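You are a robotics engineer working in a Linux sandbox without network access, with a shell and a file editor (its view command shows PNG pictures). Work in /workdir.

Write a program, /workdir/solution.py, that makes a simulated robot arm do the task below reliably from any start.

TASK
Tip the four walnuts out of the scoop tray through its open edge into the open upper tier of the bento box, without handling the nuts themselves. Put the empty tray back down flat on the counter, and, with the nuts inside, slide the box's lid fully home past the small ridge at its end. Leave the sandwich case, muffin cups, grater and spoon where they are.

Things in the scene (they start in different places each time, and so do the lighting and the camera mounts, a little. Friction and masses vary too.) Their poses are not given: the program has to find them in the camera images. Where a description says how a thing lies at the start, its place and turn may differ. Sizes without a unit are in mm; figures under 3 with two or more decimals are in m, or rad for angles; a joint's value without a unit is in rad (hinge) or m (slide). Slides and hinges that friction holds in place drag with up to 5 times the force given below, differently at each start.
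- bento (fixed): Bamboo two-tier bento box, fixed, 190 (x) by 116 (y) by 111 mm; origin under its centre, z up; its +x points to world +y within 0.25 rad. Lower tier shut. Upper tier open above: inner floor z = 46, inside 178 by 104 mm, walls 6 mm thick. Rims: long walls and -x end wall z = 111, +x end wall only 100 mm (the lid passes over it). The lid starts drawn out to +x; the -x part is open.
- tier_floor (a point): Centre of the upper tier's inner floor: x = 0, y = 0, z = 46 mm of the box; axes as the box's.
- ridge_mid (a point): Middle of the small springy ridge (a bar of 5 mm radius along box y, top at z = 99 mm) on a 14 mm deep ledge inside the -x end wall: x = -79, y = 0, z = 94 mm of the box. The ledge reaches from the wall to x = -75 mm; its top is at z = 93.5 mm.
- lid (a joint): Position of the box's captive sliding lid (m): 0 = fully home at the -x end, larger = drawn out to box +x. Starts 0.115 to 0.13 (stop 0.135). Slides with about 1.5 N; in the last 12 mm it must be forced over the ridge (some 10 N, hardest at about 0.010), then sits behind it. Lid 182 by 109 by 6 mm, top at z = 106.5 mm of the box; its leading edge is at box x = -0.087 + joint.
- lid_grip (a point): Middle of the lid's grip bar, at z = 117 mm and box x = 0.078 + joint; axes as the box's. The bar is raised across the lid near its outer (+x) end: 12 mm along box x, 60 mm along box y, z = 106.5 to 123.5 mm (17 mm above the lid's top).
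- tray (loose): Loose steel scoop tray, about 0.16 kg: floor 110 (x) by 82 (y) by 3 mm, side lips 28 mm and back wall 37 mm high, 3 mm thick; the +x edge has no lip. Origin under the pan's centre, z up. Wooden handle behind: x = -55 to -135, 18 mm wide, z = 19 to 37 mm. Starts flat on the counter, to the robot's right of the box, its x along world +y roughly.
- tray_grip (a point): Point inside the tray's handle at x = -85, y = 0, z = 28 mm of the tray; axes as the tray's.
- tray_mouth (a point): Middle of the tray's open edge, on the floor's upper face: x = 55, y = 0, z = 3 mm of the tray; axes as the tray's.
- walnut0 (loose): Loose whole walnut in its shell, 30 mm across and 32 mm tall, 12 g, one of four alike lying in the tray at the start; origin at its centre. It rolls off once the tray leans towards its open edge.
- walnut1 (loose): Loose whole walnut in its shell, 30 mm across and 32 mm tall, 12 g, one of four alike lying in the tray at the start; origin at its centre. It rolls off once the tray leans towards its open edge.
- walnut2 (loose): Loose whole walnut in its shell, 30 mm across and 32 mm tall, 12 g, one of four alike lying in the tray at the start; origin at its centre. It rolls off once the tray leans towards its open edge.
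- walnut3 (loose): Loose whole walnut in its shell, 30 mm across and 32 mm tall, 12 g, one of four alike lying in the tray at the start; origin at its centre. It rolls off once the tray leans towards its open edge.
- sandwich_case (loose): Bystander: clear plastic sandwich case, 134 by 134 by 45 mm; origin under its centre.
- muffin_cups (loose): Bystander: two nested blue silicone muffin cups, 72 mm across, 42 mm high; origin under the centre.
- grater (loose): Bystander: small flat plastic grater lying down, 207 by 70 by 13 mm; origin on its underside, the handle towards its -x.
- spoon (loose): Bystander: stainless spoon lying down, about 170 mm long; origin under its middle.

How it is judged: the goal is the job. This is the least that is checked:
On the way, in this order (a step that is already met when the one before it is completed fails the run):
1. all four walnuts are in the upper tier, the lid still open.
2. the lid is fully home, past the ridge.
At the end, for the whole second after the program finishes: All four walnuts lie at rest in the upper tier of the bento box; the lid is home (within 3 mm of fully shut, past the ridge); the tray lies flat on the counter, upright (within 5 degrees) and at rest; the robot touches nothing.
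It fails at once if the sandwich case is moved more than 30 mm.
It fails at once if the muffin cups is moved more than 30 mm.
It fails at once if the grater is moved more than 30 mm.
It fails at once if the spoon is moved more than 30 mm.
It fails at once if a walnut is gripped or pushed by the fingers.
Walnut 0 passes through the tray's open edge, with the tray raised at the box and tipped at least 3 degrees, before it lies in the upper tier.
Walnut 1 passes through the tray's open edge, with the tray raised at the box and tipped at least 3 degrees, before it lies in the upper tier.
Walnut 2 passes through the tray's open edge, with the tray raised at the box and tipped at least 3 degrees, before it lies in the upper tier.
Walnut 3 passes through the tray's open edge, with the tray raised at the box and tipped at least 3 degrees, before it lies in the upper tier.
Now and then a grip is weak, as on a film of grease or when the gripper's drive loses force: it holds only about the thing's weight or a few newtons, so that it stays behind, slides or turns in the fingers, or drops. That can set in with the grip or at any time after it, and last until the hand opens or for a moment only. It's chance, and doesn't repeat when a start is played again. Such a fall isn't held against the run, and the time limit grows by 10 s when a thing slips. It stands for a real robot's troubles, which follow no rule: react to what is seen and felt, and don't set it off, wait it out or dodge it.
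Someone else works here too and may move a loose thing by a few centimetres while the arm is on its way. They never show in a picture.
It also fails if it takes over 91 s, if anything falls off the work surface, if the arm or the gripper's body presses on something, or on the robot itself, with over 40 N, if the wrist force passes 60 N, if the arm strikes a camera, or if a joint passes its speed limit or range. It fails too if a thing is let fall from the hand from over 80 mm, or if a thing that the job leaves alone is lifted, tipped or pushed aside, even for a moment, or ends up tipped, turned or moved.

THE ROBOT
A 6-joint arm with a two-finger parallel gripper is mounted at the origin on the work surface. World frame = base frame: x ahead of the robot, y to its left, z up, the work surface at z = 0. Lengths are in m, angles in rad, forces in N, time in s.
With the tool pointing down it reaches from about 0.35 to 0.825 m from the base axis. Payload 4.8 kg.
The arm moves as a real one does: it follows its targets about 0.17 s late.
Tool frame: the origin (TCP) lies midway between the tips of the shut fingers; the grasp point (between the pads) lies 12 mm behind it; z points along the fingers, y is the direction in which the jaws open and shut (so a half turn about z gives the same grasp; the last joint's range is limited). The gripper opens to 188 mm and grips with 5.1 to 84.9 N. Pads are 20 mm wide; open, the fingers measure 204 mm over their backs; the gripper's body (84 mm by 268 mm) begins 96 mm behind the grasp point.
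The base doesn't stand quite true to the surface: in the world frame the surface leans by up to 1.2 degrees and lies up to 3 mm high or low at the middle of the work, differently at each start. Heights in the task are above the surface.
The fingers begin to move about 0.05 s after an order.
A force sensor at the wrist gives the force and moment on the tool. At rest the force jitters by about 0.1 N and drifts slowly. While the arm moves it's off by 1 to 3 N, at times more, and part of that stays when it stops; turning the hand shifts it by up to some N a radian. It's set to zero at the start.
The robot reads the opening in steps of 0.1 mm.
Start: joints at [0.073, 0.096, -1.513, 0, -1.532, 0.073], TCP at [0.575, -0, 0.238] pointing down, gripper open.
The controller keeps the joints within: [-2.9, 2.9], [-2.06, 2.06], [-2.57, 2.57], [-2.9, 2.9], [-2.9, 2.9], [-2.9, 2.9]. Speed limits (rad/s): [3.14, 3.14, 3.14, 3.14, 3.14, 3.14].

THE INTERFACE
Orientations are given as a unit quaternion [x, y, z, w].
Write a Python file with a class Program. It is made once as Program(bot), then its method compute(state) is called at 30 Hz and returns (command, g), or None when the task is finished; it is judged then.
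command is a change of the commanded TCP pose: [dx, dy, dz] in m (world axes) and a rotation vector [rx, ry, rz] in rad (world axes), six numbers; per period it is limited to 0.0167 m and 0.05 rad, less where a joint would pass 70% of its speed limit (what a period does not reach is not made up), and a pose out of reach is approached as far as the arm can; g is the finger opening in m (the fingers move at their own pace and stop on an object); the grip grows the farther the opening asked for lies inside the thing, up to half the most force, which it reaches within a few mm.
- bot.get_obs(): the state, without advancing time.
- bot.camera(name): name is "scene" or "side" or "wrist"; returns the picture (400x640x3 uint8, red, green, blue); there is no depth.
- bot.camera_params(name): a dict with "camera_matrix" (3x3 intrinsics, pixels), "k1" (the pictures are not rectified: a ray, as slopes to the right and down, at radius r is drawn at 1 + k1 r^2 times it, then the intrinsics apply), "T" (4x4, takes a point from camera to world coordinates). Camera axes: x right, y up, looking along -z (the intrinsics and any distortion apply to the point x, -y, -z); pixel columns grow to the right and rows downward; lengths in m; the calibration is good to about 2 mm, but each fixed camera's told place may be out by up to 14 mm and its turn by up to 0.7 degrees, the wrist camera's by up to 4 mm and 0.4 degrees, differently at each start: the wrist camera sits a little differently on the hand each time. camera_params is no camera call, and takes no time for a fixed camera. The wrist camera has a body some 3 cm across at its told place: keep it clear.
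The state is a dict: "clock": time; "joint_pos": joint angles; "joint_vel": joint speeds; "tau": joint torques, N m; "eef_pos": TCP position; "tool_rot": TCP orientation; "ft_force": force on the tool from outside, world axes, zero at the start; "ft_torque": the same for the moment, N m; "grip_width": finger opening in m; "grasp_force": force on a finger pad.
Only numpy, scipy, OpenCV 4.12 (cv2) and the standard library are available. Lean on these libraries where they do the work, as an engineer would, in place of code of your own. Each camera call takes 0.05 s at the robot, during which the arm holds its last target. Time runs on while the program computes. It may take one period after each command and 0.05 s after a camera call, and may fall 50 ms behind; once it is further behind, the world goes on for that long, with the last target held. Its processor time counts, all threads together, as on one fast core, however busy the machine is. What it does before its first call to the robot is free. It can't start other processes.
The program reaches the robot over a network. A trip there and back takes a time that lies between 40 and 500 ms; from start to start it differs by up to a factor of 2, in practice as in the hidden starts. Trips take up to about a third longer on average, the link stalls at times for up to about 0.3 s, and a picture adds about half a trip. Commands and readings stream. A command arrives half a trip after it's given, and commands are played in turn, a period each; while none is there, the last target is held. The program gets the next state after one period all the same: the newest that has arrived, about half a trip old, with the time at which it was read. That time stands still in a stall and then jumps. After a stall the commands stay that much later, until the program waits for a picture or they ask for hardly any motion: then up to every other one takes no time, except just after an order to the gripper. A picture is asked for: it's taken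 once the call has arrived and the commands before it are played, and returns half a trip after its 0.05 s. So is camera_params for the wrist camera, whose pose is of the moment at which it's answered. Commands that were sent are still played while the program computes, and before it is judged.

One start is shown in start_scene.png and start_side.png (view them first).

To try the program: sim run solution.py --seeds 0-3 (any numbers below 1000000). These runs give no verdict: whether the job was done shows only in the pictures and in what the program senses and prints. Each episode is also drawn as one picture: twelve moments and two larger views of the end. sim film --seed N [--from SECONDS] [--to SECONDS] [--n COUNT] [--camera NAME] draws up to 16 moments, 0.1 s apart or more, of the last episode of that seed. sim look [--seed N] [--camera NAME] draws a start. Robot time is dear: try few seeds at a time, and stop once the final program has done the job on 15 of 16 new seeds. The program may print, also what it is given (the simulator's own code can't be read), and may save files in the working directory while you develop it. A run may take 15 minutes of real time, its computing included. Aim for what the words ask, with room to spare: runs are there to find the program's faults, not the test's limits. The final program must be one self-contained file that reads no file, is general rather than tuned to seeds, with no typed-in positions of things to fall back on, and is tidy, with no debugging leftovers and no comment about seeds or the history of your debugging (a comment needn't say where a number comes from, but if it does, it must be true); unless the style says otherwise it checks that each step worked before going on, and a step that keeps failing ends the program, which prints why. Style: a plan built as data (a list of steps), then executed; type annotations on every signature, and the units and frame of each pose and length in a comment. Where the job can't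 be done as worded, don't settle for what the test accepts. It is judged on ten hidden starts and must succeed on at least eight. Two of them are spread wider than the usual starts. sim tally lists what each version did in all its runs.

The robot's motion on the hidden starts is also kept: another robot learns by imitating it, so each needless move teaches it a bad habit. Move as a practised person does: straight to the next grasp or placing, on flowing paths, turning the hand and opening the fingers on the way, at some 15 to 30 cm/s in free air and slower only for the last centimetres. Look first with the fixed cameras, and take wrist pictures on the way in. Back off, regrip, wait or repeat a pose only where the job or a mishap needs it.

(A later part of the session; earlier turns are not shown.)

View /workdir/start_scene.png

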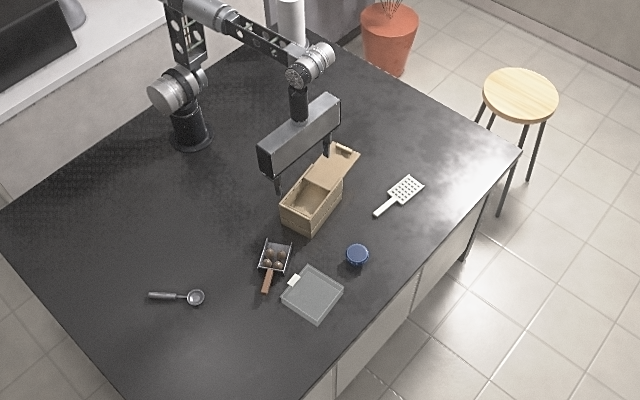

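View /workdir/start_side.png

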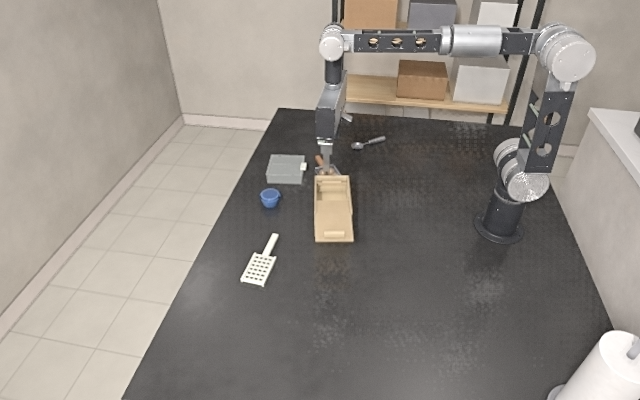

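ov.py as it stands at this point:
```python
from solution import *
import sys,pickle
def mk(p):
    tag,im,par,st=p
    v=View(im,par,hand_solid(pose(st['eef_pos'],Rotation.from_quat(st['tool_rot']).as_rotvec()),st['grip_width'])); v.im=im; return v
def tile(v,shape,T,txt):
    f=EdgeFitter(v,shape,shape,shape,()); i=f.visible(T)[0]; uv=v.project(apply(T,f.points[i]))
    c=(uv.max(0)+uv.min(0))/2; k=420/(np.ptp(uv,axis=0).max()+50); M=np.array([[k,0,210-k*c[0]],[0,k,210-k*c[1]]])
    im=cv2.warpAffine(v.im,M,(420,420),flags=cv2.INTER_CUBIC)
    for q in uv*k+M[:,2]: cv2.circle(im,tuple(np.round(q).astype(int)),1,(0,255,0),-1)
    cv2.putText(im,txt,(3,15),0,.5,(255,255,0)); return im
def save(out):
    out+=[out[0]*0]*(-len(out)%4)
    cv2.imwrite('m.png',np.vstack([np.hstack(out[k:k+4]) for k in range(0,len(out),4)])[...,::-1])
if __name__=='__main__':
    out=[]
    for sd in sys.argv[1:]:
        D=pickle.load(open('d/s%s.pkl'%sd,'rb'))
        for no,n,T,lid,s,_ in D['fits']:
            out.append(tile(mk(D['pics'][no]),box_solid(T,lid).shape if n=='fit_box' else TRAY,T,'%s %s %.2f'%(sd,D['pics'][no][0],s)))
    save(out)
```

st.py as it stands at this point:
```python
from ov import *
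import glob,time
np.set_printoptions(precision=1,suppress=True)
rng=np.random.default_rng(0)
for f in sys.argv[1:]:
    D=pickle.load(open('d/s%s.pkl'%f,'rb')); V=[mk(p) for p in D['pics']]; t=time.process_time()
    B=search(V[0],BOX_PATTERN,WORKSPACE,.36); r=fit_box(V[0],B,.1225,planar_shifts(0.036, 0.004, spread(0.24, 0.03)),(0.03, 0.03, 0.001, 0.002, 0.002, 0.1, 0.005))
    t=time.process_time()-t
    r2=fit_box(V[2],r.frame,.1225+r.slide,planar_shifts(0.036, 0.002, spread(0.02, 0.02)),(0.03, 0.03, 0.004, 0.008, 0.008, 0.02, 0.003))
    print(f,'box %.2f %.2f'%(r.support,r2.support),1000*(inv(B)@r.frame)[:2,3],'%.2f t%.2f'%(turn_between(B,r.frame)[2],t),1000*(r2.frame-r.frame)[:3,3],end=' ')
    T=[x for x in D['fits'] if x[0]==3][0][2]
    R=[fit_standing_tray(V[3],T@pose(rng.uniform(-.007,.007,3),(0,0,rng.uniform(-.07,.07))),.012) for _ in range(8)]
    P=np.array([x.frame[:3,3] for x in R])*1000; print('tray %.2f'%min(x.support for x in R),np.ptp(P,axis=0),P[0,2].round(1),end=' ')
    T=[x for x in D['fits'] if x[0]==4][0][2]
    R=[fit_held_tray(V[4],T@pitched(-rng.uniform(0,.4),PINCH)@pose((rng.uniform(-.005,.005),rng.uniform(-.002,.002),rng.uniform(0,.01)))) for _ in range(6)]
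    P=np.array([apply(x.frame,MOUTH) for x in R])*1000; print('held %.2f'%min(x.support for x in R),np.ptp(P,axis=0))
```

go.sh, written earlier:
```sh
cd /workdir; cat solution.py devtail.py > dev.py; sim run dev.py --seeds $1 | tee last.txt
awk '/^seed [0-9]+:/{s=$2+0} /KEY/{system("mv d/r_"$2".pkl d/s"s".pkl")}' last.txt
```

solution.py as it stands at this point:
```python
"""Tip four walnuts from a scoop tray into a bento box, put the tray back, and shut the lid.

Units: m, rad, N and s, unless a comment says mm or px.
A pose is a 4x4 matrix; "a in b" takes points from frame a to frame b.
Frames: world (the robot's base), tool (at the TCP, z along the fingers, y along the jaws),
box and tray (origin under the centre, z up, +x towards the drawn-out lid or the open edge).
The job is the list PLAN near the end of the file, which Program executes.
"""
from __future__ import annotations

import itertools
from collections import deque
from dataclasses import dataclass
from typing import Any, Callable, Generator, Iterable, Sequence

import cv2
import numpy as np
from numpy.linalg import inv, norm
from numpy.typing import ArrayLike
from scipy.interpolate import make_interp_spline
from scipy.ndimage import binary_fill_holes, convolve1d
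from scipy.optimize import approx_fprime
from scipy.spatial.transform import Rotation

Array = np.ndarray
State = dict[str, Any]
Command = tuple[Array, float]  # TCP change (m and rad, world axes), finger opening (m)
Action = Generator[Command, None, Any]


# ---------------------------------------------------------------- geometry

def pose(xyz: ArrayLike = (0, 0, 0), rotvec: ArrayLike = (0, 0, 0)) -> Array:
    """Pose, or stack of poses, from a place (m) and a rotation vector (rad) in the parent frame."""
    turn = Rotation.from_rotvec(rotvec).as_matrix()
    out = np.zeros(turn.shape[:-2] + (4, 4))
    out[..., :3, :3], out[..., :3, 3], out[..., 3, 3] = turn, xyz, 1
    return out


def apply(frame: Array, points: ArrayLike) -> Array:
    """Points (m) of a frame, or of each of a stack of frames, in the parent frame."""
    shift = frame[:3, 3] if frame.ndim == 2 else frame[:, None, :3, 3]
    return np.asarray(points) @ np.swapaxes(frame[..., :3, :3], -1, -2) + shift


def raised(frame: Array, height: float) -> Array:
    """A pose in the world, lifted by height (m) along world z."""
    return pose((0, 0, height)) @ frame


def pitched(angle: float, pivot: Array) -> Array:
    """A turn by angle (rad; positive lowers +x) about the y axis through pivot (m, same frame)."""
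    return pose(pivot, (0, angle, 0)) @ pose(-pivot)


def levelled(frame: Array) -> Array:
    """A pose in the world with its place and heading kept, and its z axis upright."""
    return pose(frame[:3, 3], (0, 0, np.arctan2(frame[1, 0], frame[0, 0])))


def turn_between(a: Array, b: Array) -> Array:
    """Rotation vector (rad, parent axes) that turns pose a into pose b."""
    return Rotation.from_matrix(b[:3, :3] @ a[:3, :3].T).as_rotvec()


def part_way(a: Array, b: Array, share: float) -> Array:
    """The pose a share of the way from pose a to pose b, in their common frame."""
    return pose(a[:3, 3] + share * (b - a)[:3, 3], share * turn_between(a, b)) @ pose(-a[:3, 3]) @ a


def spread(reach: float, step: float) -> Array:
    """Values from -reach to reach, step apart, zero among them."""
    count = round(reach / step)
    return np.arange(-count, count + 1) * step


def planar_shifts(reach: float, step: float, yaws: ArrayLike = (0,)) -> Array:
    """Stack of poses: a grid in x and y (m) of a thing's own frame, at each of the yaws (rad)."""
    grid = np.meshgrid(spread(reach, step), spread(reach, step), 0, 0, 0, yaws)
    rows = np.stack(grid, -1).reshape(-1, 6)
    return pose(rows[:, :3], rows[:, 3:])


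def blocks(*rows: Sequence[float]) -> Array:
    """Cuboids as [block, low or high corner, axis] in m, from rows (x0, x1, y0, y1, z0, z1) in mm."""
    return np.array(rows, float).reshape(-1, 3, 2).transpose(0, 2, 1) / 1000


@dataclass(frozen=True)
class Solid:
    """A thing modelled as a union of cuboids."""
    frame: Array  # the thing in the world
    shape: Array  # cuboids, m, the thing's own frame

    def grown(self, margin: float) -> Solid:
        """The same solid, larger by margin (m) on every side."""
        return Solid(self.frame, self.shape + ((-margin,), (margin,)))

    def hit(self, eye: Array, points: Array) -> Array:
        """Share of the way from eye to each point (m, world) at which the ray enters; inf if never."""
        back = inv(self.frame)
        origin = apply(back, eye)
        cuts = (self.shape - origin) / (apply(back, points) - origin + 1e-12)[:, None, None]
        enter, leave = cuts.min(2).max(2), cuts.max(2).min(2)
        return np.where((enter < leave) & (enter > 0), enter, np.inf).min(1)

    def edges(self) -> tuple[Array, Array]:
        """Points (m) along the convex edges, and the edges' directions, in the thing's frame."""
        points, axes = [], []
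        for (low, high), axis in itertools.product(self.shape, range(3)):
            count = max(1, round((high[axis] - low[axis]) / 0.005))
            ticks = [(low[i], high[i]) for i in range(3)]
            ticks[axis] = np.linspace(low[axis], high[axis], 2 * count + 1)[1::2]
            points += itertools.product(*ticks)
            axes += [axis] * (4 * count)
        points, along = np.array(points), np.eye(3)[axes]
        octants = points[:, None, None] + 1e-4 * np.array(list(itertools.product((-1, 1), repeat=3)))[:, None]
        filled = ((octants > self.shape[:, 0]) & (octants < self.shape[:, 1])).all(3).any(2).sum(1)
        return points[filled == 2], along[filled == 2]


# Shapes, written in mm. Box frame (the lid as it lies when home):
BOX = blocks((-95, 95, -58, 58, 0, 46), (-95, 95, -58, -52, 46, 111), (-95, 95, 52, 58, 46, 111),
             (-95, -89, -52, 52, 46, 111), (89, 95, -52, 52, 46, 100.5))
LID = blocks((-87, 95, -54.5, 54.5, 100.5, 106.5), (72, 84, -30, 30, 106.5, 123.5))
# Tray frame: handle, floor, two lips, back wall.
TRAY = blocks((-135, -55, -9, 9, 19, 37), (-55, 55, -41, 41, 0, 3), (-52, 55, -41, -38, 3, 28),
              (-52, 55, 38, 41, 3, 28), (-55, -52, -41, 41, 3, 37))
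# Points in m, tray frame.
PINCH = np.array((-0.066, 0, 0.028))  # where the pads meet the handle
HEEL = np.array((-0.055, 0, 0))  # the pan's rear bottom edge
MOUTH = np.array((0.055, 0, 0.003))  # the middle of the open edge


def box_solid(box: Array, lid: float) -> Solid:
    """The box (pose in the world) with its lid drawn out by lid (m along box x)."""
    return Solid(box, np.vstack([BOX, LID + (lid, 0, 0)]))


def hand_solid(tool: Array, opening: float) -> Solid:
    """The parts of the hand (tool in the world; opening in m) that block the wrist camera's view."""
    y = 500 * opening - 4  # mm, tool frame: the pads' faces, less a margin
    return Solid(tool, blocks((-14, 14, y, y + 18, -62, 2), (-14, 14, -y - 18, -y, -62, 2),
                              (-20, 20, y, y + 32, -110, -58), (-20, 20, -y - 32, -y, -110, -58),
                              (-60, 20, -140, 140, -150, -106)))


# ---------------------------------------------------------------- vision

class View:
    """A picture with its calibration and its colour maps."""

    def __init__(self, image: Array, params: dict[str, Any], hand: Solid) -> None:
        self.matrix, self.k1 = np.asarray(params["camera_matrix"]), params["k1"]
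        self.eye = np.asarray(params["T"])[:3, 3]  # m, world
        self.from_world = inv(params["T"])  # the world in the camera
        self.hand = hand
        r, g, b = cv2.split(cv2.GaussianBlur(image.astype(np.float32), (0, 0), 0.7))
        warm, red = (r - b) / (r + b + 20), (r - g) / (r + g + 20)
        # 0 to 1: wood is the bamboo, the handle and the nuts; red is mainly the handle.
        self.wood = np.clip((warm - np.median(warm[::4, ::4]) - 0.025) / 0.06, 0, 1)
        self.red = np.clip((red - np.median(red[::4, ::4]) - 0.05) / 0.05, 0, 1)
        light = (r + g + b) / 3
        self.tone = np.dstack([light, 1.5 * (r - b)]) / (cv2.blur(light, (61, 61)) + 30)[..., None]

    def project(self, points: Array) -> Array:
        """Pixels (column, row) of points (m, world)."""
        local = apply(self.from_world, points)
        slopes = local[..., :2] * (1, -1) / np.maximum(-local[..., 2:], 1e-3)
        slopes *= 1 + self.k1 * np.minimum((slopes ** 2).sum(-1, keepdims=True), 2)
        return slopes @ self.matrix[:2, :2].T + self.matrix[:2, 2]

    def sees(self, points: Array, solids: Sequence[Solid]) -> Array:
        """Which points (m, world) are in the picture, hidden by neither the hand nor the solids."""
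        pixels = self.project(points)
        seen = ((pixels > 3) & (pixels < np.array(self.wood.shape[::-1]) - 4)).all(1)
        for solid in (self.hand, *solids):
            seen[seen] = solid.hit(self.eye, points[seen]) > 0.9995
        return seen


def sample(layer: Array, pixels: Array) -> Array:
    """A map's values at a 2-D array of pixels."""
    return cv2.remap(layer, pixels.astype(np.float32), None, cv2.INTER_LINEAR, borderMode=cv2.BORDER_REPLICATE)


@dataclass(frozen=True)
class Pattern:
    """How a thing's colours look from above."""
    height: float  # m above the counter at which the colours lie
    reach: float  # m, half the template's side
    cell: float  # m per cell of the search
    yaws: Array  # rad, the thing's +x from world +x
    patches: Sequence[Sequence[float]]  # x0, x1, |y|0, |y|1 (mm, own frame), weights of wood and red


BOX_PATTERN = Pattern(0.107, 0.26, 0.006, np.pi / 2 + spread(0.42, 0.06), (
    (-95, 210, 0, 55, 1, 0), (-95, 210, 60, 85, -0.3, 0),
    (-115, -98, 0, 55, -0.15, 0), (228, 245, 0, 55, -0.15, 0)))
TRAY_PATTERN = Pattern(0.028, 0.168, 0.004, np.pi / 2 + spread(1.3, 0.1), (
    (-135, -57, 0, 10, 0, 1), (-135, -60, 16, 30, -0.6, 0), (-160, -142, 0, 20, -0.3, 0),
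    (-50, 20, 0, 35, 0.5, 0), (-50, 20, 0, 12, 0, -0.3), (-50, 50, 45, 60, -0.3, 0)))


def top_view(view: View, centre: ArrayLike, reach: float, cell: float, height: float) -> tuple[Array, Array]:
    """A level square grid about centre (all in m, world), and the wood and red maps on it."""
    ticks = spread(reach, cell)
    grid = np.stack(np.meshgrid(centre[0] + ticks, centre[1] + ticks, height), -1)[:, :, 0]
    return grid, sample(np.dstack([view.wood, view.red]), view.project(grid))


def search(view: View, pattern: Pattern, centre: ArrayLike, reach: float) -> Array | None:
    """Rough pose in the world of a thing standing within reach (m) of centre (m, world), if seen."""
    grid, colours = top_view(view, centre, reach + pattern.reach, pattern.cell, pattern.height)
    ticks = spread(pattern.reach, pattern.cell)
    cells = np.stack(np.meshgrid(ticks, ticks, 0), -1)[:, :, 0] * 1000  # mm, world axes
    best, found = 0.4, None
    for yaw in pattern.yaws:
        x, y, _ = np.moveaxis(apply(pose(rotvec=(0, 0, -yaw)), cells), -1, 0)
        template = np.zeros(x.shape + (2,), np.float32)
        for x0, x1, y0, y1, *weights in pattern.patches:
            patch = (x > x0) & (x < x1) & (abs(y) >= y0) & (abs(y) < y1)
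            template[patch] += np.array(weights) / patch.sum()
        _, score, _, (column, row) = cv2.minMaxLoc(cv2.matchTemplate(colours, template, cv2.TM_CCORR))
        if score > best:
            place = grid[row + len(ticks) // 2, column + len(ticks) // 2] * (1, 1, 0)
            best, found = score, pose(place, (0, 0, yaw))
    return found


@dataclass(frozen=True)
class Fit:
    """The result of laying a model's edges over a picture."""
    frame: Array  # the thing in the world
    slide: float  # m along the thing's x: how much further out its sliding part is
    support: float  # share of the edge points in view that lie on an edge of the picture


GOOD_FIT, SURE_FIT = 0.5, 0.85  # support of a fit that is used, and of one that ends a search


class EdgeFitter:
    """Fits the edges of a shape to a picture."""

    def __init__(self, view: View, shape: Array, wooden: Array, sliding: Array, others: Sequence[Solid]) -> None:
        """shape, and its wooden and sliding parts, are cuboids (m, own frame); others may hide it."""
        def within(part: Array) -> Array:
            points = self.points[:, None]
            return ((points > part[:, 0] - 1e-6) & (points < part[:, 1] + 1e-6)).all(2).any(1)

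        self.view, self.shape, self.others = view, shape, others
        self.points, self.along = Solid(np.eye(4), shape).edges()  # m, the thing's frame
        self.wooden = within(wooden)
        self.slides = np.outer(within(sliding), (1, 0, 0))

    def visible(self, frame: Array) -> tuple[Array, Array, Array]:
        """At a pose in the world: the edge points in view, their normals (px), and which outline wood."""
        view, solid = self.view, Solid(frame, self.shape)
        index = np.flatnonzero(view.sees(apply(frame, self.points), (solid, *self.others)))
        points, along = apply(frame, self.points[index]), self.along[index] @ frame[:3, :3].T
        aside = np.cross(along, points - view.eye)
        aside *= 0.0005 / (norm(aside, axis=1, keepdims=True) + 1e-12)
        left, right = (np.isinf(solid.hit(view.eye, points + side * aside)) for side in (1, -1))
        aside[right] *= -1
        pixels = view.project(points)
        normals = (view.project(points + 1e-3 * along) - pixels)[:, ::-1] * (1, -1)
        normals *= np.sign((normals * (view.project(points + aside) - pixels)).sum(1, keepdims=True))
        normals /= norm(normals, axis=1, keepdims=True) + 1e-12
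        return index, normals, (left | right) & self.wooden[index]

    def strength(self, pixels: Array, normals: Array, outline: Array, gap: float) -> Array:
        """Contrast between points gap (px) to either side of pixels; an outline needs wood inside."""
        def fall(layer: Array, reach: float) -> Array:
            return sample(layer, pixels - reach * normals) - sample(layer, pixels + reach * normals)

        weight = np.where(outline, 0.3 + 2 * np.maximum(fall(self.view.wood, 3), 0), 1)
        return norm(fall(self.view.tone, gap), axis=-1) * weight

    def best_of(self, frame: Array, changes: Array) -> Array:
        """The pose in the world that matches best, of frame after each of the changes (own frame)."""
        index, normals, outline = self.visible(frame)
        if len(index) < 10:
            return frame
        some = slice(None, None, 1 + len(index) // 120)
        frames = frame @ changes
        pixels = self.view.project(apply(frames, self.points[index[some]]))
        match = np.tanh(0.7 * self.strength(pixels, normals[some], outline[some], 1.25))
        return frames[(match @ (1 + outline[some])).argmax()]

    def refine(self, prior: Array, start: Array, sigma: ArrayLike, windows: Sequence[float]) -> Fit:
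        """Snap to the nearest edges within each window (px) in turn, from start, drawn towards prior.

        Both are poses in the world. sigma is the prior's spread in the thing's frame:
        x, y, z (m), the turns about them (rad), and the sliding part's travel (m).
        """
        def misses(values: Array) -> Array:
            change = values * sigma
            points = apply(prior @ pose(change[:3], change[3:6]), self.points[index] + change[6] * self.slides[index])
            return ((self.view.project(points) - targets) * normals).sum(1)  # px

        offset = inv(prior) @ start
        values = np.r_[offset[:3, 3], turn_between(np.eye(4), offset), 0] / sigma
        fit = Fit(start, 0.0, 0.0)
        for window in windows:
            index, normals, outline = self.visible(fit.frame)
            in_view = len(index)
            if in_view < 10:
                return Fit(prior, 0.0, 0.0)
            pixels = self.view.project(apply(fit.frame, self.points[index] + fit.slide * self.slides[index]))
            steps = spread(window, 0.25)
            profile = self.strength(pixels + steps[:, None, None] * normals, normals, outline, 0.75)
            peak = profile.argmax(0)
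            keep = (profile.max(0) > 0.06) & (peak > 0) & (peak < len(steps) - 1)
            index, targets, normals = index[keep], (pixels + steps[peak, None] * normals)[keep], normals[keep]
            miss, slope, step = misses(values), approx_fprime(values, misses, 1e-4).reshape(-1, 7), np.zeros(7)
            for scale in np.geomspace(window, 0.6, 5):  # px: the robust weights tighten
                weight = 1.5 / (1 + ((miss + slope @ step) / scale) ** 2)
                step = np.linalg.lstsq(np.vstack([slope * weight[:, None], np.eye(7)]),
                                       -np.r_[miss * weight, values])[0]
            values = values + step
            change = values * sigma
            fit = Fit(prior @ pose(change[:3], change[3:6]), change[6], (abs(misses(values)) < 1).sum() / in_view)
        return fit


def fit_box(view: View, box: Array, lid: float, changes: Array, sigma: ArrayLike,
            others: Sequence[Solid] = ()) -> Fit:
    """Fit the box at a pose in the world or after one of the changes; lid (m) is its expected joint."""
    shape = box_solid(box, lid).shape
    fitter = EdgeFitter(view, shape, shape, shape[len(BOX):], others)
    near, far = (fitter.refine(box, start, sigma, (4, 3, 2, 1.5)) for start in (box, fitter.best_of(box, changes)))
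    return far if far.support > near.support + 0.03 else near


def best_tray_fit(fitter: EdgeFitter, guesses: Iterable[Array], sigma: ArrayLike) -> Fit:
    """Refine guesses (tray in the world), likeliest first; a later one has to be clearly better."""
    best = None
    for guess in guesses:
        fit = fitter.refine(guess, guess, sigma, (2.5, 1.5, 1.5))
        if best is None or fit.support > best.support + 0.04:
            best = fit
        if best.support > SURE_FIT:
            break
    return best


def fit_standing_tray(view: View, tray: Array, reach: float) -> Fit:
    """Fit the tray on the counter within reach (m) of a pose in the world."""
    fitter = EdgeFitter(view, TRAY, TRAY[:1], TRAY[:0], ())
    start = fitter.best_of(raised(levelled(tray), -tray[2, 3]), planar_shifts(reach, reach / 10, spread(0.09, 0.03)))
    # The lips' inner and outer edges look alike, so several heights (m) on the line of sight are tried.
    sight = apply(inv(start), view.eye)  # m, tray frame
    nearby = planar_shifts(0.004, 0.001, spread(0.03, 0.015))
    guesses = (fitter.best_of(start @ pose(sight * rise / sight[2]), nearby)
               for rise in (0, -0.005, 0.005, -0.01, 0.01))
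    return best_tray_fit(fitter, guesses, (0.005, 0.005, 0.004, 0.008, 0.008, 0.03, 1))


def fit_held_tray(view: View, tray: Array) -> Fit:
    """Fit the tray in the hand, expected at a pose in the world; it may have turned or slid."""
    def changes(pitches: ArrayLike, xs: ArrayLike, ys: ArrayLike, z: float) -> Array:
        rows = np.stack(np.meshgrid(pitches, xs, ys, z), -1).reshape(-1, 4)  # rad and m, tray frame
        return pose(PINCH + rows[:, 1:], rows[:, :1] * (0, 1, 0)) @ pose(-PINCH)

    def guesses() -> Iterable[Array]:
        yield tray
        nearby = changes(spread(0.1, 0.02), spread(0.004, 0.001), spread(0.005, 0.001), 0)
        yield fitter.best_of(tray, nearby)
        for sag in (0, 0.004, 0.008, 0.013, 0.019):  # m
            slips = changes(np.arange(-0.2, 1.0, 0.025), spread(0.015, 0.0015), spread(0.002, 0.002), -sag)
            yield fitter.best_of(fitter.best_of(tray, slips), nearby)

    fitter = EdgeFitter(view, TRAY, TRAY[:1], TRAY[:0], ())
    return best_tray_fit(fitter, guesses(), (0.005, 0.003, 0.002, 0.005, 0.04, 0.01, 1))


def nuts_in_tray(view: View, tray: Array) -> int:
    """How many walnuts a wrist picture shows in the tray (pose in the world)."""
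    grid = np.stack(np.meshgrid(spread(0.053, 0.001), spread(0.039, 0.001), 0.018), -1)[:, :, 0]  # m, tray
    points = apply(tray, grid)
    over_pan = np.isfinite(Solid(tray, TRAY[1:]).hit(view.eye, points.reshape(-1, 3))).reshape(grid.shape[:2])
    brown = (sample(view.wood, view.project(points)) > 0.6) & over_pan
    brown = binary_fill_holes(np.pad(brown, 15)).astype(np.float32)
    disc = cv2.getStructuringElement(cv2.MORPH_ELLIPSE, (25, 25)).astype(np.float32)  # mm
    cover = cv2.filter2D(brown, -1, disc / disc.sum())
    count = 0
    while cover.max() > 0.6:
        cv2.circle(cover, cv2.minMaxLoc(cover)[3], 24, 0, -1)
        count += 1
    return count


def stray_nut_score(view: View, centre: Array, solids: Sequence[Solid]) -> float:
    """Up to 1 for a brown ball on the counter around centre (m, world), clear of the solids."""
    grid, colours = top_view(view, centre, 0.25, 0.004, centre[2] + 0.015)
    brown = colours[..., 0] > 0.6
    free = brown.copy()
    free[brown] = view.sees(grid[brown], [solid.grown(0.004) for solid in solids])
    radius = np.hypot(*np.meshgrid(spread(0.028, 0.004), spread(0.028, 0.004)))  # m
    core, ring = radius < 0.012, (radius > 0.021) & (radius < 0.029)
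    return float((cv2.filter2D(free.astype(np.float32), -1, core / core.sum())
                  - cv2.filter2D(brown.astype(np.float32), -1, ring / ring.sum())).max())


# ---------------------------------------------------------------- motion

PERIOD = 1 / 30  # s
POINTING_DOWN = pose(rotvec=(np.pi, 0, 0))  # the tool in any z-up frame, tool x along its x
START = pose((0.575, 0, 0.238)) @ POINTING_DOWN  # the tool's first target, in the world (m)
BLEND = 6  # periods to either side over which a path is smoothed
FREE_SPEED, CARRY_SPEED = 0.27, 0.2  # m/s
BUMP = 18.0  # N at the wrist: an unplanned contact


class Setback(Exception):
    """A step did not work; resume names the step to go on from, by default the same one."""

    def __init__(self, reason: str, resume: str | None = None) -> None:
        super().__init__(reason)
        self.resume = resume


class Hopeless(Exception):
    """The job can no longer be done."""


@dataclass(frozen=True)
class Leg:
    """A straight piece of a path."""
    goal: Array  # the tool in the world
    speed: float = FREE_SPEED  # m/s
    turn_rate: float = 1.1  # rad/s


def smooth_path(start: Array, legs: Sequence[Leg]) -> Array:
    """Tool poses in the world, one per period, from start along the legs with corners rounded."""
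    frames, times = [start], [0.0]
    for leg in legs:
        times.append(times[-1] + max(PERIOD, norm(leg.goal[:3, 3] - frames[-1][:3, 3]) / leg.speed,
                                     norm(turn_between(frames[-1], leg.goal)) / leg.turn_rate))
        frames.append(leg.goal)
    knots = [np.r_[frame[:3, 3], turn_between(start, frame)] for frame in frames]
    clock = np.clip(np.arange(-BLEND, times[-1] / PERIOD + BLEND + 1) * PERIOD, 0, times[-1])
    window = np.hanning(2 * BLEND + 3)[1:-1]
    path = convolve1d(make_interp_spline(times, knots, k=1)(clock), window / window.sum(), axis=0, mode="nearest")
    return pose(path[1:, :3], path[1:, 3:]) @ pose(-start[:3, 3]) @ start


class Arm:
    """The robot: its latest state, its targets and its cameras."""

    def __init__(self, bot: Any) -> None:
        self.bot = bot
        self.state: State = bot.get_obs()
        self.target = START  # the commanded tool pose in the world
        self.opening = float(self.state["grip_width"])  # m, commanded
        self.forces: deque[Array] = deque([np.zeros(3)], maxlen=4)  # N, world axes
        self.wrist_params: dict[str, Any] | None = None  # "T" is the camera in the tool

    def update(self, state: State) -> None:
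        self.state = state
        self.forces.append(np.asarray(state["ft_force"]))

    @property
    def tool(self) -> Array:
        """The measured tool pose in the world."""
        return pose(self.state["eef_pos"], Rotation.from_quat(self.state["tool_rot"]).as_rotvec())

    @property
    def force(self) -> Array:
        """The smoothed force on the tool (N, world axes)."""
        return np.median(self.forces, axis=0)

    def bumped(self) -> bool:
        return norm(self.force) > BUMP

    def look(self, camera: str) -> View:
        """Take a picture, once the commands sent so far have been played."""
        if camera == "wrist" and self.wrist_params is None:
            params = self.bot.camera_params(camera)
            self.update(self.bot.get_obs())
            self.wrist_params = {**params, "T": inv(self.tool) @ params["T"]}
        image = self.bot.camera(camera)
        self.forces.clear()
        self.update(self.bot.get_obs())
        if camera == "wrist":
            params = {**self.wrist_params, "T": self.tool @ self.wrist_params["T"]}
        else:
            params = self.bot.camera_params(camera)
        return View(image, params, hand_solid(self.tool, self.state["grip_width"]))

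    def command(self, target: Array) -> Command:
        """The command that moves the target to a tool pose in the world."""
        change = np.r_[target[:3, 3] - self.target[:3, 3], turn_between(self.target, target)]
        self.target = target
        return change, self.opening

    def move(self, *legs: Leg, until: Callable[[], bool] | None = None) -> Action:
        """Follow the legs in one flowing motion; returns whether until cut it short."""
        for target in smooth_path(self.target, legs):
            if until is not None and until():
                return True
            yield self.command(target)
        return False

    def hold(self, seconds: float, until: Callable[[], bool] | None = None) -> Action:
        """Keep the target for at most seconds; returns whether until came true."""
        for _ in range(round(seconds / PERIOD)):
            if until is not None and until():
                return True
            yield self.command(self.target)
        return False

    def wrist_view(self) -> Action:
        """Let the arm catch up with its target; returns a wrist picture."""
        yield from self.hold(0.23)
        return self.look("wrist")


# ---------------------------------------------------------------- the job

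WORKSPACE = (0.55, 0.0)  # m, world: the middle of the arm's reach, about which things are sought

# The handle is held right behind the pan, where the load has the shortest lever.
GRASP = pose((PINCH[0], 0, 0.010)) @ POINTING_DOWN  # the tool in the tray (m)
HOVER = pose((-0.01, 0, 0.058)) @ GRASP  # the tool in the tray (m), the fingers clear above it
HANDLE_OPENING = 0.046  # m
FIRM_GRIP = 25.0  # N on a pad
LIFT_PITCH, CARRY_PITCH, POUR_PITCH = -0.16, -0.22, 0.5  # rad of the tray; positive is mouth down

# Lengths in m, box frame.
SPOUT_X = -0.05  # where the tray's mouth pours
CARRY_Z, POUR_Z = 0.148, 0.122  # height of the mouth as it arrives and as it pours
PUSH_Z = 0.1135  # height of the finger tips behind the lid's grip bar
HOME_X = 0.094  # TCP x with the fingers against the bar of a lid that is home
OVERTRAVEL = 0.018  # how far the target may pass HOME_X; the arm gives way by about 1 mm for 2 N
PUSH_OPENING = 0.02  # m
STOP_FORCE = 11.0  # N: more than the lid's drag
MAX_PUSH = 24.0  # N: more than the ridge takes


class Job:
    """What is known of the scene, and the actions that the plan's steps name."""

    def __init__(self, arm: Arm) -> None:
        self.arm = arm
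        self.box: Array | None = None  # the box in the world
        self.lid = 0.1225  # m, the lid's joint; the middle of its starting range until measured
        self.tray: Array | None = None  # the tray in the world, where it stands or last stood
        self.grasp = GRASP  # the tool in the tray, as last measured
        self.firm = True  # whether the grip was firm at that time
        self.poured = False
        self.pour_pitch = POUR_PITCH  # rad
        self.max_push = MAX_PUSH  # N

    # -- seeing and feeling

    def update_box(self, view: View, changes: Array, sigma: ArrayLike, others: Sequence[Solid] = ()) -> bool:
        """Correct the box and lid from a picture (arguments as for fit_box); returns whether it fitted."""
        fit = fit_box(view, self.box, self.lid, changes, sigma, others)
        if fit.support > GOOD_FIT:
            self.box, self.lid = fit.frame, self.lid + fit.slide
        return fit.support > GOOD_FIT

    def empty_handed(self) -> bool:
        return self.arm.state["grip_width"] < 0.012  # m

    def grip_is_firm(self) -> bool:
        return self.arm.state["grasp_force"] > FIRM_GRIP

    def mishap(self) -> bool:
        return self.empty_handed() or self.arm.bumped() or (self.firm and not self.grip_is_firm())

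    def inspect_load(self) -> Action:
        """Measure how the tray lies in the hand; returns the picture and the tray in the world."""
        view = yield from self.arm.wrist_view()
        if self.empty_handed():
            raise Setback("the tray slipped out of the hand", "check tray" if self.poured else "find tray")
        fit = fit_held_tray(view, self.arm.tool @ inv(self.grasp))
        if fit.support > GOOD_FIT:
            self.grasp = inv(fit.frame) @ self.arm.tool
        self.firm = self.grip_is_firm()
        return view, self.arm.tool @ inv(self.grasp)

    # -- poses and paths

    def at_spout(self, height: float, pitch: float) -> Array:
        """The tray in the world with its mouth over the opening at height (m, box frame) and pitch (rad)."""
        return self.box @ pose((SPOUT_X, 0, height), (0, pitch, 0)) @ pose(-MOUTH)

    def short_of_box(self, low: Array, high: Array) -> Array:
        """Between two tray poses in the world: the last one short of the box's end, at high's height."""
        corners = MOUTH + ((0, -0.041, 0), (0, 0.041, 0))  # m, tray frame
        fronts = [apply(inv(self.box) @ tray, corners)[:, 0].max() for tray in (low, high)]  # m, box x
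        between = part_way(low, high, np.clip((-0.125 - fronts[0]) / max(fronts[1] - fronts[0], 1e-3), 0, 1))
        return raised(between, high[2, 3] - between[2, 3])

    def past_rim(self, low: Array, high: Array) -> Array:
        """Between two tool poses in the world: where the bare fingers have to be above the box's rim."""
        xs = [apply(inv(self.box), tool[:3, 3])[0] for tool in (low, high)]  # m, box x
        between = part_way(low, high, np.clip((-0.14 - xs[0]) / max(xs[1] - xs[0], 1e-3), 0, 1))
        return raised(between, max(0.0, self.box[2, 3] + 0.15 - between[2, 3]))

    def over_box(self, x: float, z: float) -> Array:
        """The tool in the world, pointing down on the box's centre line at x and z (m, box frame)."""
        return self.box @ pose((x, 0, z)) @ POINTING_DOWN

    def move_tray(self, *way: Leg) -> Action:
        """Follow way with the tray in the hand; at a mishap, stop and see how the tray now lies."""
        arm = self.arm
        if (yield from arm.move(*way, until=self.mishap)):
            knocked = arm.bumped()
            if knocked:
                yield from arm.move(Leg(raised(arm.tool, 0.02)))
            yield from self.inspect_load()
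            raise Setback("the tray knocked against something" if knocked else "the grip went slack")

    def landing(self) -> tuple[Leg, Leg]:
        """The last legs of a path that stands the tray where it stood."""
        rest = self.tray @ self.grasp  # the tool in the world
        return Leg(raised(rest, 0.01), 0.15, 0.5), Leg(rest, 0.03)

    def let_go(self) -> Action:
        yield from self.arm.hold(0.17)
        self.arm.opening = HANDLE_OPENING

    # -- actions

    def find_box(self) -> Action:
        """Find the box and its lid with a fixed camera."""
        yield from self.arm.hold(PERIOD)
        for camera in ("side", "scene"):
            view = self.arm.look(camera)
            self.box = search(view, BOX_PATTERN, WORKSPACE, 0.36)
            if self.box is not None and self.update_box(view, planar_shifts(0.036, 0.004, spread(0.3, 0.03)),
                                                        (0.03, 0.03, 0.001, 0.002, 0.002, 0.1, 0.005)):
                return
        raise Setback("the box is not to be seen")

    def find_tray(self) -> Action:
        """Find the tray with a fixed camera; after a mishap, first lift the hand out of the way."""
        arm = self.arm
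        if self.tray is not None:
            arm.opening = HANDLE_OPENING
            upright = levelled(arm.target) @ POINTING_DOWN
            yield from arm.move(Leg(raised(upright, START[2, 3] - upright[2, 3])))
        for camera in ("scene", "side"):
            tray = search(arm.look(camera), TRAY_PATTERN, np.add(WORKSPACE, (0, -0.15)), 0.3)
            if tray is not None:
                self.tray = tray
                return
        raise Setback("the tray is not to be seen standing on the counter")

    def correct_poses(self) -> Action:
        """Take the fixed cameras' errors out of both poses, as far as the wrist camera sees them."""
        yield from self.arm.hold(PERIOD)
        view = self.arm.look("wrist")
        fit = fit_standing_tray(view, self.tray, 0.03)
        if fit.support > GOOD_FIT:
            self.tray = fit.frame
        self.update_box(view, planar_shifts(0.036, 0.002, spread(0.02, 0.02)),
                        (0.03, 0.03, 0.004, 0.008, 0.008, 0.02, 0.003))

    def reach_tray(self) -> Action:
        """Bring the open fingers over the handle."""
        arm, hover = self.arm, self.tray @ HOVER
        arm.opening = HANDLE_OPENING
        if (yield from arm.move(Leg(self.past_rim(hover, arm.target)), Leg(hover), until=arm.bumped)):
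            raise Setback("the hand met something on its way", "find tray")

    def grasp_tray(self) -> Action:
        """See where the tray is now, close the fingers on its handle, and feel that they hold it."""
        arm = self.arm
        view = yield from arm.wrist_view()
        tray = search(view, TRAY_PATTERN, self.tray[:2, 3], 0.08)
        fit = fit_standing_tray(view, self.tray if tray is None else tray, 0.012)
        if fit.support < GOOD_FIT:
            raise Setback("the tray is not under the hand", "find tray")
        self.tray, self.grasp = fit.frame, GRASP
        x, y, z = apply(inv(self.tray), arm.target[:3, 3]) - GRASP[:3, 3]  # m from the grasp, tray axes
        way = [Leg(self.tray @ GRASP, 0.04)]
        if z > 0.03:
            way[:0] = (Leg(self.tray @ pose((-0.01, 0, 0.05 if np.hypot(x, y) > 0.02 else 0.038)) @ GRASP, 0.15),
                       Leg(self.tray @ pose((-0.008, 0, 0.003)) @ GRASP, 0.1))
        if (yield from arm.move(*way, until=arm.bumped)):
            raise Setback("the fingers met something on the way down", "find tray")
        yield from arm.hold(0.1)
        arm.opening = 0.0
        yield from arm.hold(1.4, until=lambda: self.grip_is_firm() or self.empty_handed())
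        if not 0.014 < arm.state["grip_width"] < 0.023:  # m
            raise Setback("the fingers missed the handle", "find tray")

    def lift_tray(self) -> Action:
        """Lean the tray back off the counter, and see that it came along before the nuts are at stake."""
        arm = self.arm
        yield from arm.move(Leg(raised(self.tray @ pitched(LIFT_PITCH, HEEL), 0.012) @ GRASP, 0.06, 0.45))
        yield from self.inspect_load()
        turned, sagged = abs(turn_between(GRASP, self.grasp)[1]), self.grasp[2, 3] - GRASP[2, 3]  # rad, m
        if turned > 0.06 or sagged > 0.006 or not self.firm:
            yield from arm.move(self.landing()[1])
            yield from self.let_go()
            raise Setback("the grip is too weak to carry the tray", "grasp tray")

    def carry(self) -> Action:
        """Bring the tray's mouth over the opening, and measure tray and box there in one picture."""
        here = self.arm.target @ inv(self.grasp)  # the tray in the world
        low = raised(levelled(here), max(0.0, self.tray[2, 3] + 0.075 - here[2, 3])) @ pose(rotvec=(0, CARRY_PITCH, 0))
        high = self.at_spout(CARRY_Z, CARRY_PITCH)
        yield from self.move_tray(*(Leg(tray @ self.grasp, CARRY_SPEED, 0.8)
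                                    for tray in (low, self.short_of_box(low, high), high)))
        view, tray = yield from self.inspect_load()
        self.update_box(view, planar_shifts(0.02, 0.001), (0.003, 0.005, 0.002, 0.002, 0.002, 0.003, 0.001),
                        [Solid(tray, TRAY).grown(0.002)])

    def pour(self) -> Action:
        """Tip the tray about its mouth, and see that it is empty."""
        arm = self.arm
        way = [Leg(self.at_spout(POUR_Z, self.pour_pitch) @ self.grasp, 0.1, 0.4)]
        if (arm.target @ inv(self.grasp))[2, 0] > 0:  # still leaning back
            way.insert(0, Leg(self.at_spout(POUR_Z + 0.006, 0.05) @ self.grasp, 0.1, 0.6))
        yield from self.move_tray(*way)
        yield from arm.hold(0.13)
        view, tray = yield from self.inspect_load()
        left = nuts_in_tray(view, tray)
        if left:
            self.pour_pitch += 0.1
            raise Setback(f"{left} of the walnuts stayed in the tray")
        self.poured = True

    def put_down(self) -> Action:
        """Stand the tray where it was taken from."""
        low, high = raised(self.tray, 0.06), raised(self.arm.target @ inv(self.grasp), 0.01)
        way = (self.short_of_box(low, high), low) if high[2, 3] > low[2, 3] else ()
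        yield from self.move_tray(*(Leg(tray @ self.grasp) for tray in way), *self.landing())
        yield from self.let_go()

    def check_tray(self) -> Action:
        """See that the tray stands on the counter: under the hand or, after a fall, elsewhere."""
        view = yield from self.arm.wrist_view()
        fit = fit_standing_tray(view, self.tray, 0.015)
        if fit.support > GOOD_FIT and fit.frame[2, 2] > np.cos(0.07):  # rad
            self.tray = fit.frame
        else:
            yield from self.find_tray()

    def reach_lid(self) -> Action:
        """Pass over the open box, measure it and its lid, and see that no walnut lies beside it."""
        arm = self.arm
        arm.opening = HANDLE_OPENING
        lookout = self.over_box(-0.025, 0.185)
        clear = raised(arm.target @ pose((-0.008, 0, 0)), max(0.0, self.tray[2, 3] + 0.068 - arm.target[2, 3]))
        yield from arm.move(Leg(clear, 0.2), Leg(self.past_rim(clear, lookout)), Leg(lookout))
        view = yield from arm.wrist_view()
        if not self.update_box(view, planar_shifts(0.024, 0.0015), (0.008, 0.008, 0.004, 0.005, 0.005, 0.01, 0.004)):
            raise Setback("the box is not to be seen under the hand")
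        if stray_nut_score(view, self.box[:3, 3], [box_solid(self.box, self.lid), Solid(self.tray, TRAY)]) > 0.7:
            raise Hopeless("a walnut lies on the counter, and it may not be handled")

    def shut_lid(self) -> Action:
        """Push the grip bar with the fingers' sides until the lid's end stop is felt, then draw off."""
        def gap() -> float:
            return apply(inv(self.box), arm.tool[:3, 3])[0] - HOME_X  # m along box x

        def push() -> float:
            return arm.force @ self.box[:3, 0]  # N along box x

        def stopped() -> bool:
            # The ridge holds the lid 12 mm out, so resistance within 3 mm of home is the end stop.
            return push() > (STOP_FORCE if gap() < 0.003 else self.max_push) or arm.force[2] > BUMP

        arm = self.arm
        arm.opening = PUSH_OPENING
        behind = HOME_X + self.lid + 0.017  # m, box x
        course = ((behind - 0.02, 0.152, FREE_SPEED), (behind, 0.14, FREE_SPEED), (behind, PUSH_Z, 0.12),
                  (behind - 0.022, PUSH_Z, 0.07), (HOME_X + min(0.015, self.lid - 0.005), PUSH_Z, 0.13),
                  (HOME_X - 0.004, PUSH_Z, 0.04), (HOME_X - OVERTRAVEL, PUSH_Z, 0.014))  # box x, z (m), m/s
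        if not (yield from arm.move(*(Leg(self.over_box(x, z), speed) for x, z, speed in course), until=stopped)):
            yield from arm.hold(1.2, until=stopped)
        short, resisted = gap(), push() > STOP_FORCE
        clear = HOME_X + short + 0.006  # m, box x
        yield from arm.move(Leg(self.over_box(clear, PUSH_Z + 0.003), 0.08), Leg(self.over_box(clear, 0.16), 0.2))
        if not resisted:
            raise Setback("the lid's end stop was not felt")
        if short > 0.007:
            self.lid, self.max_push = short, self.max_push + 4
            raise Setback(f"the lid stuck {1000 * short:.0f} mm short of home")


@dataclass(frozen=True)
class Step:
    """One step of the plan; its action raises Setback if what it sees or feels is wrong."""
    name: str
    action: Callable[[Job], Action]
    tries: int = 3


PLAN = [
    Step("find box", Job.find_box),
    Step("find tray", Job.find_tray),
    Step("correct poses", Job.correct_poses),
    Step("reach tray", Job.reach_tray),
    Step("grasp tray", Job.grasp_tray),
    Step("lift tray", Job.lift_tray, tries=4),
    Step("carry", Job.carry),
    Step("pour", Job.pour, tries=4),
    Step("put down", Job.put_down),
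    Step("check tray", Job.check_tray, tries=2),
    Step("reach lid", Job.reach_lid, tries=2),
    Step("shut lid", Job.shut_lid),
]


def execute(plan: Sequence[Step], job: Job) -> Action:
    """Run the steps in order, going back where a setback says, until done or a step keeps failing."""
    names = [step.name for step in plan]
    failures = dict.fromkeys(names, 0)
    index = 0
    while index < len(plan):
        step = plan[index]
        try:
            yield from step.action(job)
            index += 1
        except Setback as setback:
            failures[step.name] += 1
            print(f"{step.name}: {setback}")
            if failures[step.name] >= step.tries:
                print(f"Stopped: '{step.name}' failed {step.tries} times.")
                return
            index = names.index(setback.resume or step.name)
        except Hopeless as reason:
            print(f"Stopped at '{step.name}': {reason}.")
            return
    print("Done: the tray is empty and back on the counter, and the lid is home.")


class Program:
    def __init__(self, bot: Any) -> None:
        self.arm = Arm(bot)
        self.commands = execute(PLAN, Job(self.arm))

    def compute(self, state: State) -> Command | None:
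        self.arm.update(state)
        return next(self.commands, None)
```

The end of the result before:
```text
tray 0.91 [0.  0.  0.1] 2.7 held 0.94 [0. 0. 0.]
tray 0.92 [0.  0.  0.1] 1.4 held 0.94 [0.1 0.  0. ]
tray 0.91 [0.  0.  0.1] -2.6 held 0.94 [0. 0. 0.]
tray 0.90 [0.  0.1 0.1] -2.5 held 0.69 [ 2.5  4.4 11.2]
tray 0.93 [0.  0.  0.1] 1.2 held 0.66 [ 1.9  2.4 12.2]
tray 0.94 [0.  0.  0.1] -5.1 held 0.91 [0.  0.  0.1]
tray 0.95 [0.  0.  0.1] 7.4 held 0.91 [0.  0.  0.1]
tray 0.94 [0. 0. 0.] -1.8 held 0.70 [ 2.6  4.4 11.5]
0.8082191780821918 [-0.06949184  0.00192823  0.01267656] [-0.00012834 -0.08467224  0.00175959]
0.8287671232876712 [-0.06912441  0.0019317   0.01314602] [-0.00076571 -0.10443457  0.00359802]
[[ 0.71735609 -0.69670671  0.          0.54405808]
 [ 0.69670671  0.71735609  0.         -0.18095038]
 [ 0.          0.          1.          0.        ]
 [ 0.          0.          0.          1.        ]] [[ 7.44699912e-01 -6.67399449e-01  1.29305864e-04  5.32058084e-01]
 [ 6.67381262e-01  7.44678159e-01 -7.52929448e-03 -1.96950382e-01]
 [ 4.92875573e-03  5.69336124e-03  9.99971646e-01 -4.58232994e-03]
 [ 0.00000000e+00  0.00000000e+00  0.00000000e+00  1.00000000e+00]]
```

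```bash
cd /workdir; python3 - <<'E'
from ov import *
import solution as S
np.set_printoptions(precision=1,suppress=True)
rng=np.random.default_rng(1)
for sd in (3,7):
  D=pickle.load(open('d/s%d.pkl'%sd,'rb')); v=mk(D['pics'][4]); T=[x for x in D['fits'] if x[0]==4][0][2]
  L=[]; o=EdgeFitter.refine
  def rf(s,p,*a):
    r=o(s,p,*a); L.append(((apply(inv(T)@p,PINCH)-PINCH)*1000,turn_between(np.eye(4),inv(T)@p)[1].round(2),round(r.support,2))); return r
  EdgeFitter.refine=rf; n=0
  for _ in range(15):
    L.clear(); r=fit_held_tray(v,T@pitched(-rng.uniform(0,.4),PINCH)@pose((rng.uniform(-.005,.005),rng.uniform(-.002,.002),rng.uniform(0,.01))))
    if r.support<.8:
        n+=1
        if n<3: print(*L,sep='\n'); print()
  print('fails',n); EdgeFitter.refine=o
E
```

```text
(array([-5.8,  1. ,  4.2]), np.float64(-0.22), np.float64(0.37))
(array([-6.8,  1. ,  4. ]), np.float64(-0.12), np.float64(0.52))
(array([-1.4,  1. ,  5.2]), np.float64(0.01), np.float64(0.68))
(array([0.5, 3. , 0.9]), np.float64(0.01), np.float64(0.6))
(array([-0.6,  3. , -2.6]), np.float64(-0.01), np.float64(0.6))
(array([-1.6,  2. , -7.5]), np.float64(-0.02), np.float64(0.67))
(array([ -2.2,   2. , -14.1]), np.float64(-0.11), np.float64(0.57))

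(array([ 2.3, -0.8,  4.9]), np.float64(-0.13), np.float64(0.42))
(array([-1.7,  1.2,  4.3]), np.float64(-0.03), np.float64(0.68))
(array([-1.2,  1.2,  4.3]), np.float64(-0.01), np.float64(0.69))
(array([-0.2,  3.2,  0.3]), np.float64(0.0), np.float64(0.6))
(array([-0.7,  3.2, -3.6]), np.float64(-0.03), np.float64(0.6))
(array([-1.5,  2.2, -8.7]), np.float64(-0.07), np.float64(0.58))
(array([ -2.7,   2.2, -14.9]), np.float64(-0.13), np.float64(0.56))

fails 8
(array([-2.1,  0.8,  1.5]), np.float64(-0.15), np.float64(0.59))
(array([-3.1,  0.8,  1.3]), np.float64(-0.05), np.float64(0.67))
(array([0.9, 2.8, 1.9]), np.float64(0.02), np.float64(0.59))
(array([-1. ,  2.8, -2.3]), np.float64(-0.03), np.float64(0.59))
(array([-3.8,  0.8, -6.9]), np.float64(-0.13), np.float64(0.6))
(array([ -2.6,   2.8, -11.7]), np.float64(-0.12), np.float64(0.54))
(array([ -3.2,   2.8, -17.7]), np.float64(-0.17), np.float64(0.51))

fails 1
```

```bash
cd /workdir; python3 - <<'E'
s=open('solution.py').read()
def rep(a,b):
    global s
    assert s.count(a)==1,a
    s=s.replace(a,b)
a=s.index("    best = None\n"); b=s.index('def fit_standing_tray')
s=s[:a]+'''    best = None
    for guess in guesses:
        for aside in (0, -0.003, 0.003):  # m, tray y: a guess may be a lip's thickness off
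            start = guess @ pose((0, aside, 0))
            fit = fitter.refine(start, start, sigma, (2.5, 1.5, 1.5))
            if best is None or fit.support > best.support + 0.04:
                best = fit
            if best.support > enough:
                return best
    return best


'''+s[b:]
rep('''sigma: ArrayLike) -> Fit:
    """Refine guesses (tray in the world), likeliest first; a later one has to be clearly better."""''','''sigma: ArrayLike, enough: float) -> Fit:
    """Refine guesses (tray in the world), likeliest first, until one has enough support; returns the best."""''')
rep('0.008, 0.008, 0.03, 1))','0.008, 0.008, 0.03, 1), 0.85)')
rep('0.04, 0.01, 1))','0.04, 0.01, 1), 0.79)')
rep('GOOD_FIT, SURE_FIT = 0.5, 0.85  # support of a fit that is used, and of one that ends a search','GOOD_FIT = 0.5  # least support of a fit that is used')
rep('''        tray = search(view, TRAY_PATTERN, self.tray[:2, 3], 0.08)
''','''        hovering = arm.target[2, 3] > self.tray[2, 3] + 0.04  # m; else the fingers are still at the handle
        tray = search(view, TRAY_PATTERN, self.tray[:2, 3], 0.08) if hovering else None
''')
rep('''        x, y, z = apply(inv(self.tray), arm.target[:3, 3]) - GRASP[:3, 3]  # m from the grasp, tray axes
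        way = [Leg(self.tray @ GRASP, 0.04)]
        if z > 0.03:
            way[:0] = (Leg(self.tray @ pose((-0.01, 0, 0.05 if np.hypot(x, y) > 0.02 else 0.038)) @ GRASP, 0.15),
''','''        way = [Leg(self.tray @ GRASP, 0.04)]
        if hovering:
            moved = norm((self.tray @ HOVER - arm.target)[:2, 3]) > 0.015  # m
            way[:0] = (Leg(self.tray @ pose((-0.01, 0, 0.05 if moved else 0.038)) @ GRASP, 0.15),
''')
open('solution.py','w').write(s)
E
python3 -m pyflakes solution.py; OMP_NUM_THREADS=1 python3 st.py 0 1 2 3 4 5 6 7 | sed 's/.*tray/tray/'; bash go.sh 2
```

```text
tray 0.91 [0.  0.  0.1] 2.7 held 0.94 [0. 0. 0.]
tray 0.92 [0.  0.  0.1] 1.4 held 0.93 [0. 0. 0.]
tray 0.91 [0.  0.  0.1] -2.6 held 0.94 [0. 0. 0.]
tray 0.90 [0.  0.1 0.1] -2.5 held 0.91 [0. 0. 0.]
tray 0.93 [0.  0.  0.1] 1.2 held 0.93 [0.  0.  0.2]
tray 0.94 [0.  0.  0.1] -5.1 held 0.91 [0.  0.  0.1]
tray 0.95 [0.  0.  0.1] 7.4 held 0.91 [0.  0.  0.1]
tray 0.94 [0. 0. 0.] -1.8 held 0.89 [0.  0.  0.1]
seed 2: ran (22.12 s, 1.3 s of it while the program computed)
  peaks (forces smoothed over 0.04 s; joint_speed as a share of its limit): {'wrist_N': 24.21, 'joint_speed': 0.38}
  printed:
      0.2 find box  box    [ 0.4937  0.0594 -0.0004] [-0.001 -0.001  1.361] s 0.73 lid 0.1246
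      1.1 correct poses stan   [ 0.5669 -0.2211 -0.0042] [-0.004 -0.     0.972] s 0.81 
      1.1 correct poses box    [ 0.4745  0.0419 -0.002 ] [ 0.007 -0.014  1.366] s 0.83 lid 0.1255
      3.5 grasp tray stan   [ 0.5691 -0.2198 -0.0028] [-0.003 -0.009  0.975] s 0.92 
      6.4 lift tray held   [ 0.5684 -0.2213  0.0152] [-0.003 -0.172  0.983] s 0.95 G [-0.0653  0.0015  0.0121] pitch -0.003
      8.5 carry     held   [ 0.4549 -0.0614  0.1306] [ 0.003 -0.236  1.366] s 0.94 G [-0.0654  0.0017  0.0121] pitch -0.005
      8.5 carry     box    [ 0.4775  0.0437 -0.002 ] [ 0.006 -0.014  1.368] s 0.97 lid 0.1255
     11.1 pour      held   [ 0.4584 -0.058   0.1414] [-0.002  0.508  1.355] s 0.87 G [-0.0649  0.0016  0.0127] pitch 0.017
     13.7 check tray stan   [ 0.569  -0.2193 -0.0037] [ 0.002 -0.008  0.977] s 0.85 
     16.2 reach lid box    [ 0.4788  0.0433 -0.0003] [ 0.006 -0.011  1.369] s 0.98 lid 0.1236
    stray 0.00
    Done: the tray is empty and back on the counter, and the lid is home.
    KEY 22697
    LID end 0.9 mm, 22 N; ridge 11.6 mm before, 17 N
    F {'reach tray': 4, 'grasp tray': 6, 'lift tray': 6, 'carry': 5, 'pour': 5, 'put down': 5, 'check tray': 3, 'reach lid': 6, 'shut lid': 25}
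seed 2 drawn, picture: /workdir/pics/film_13_2.png
1 run
```

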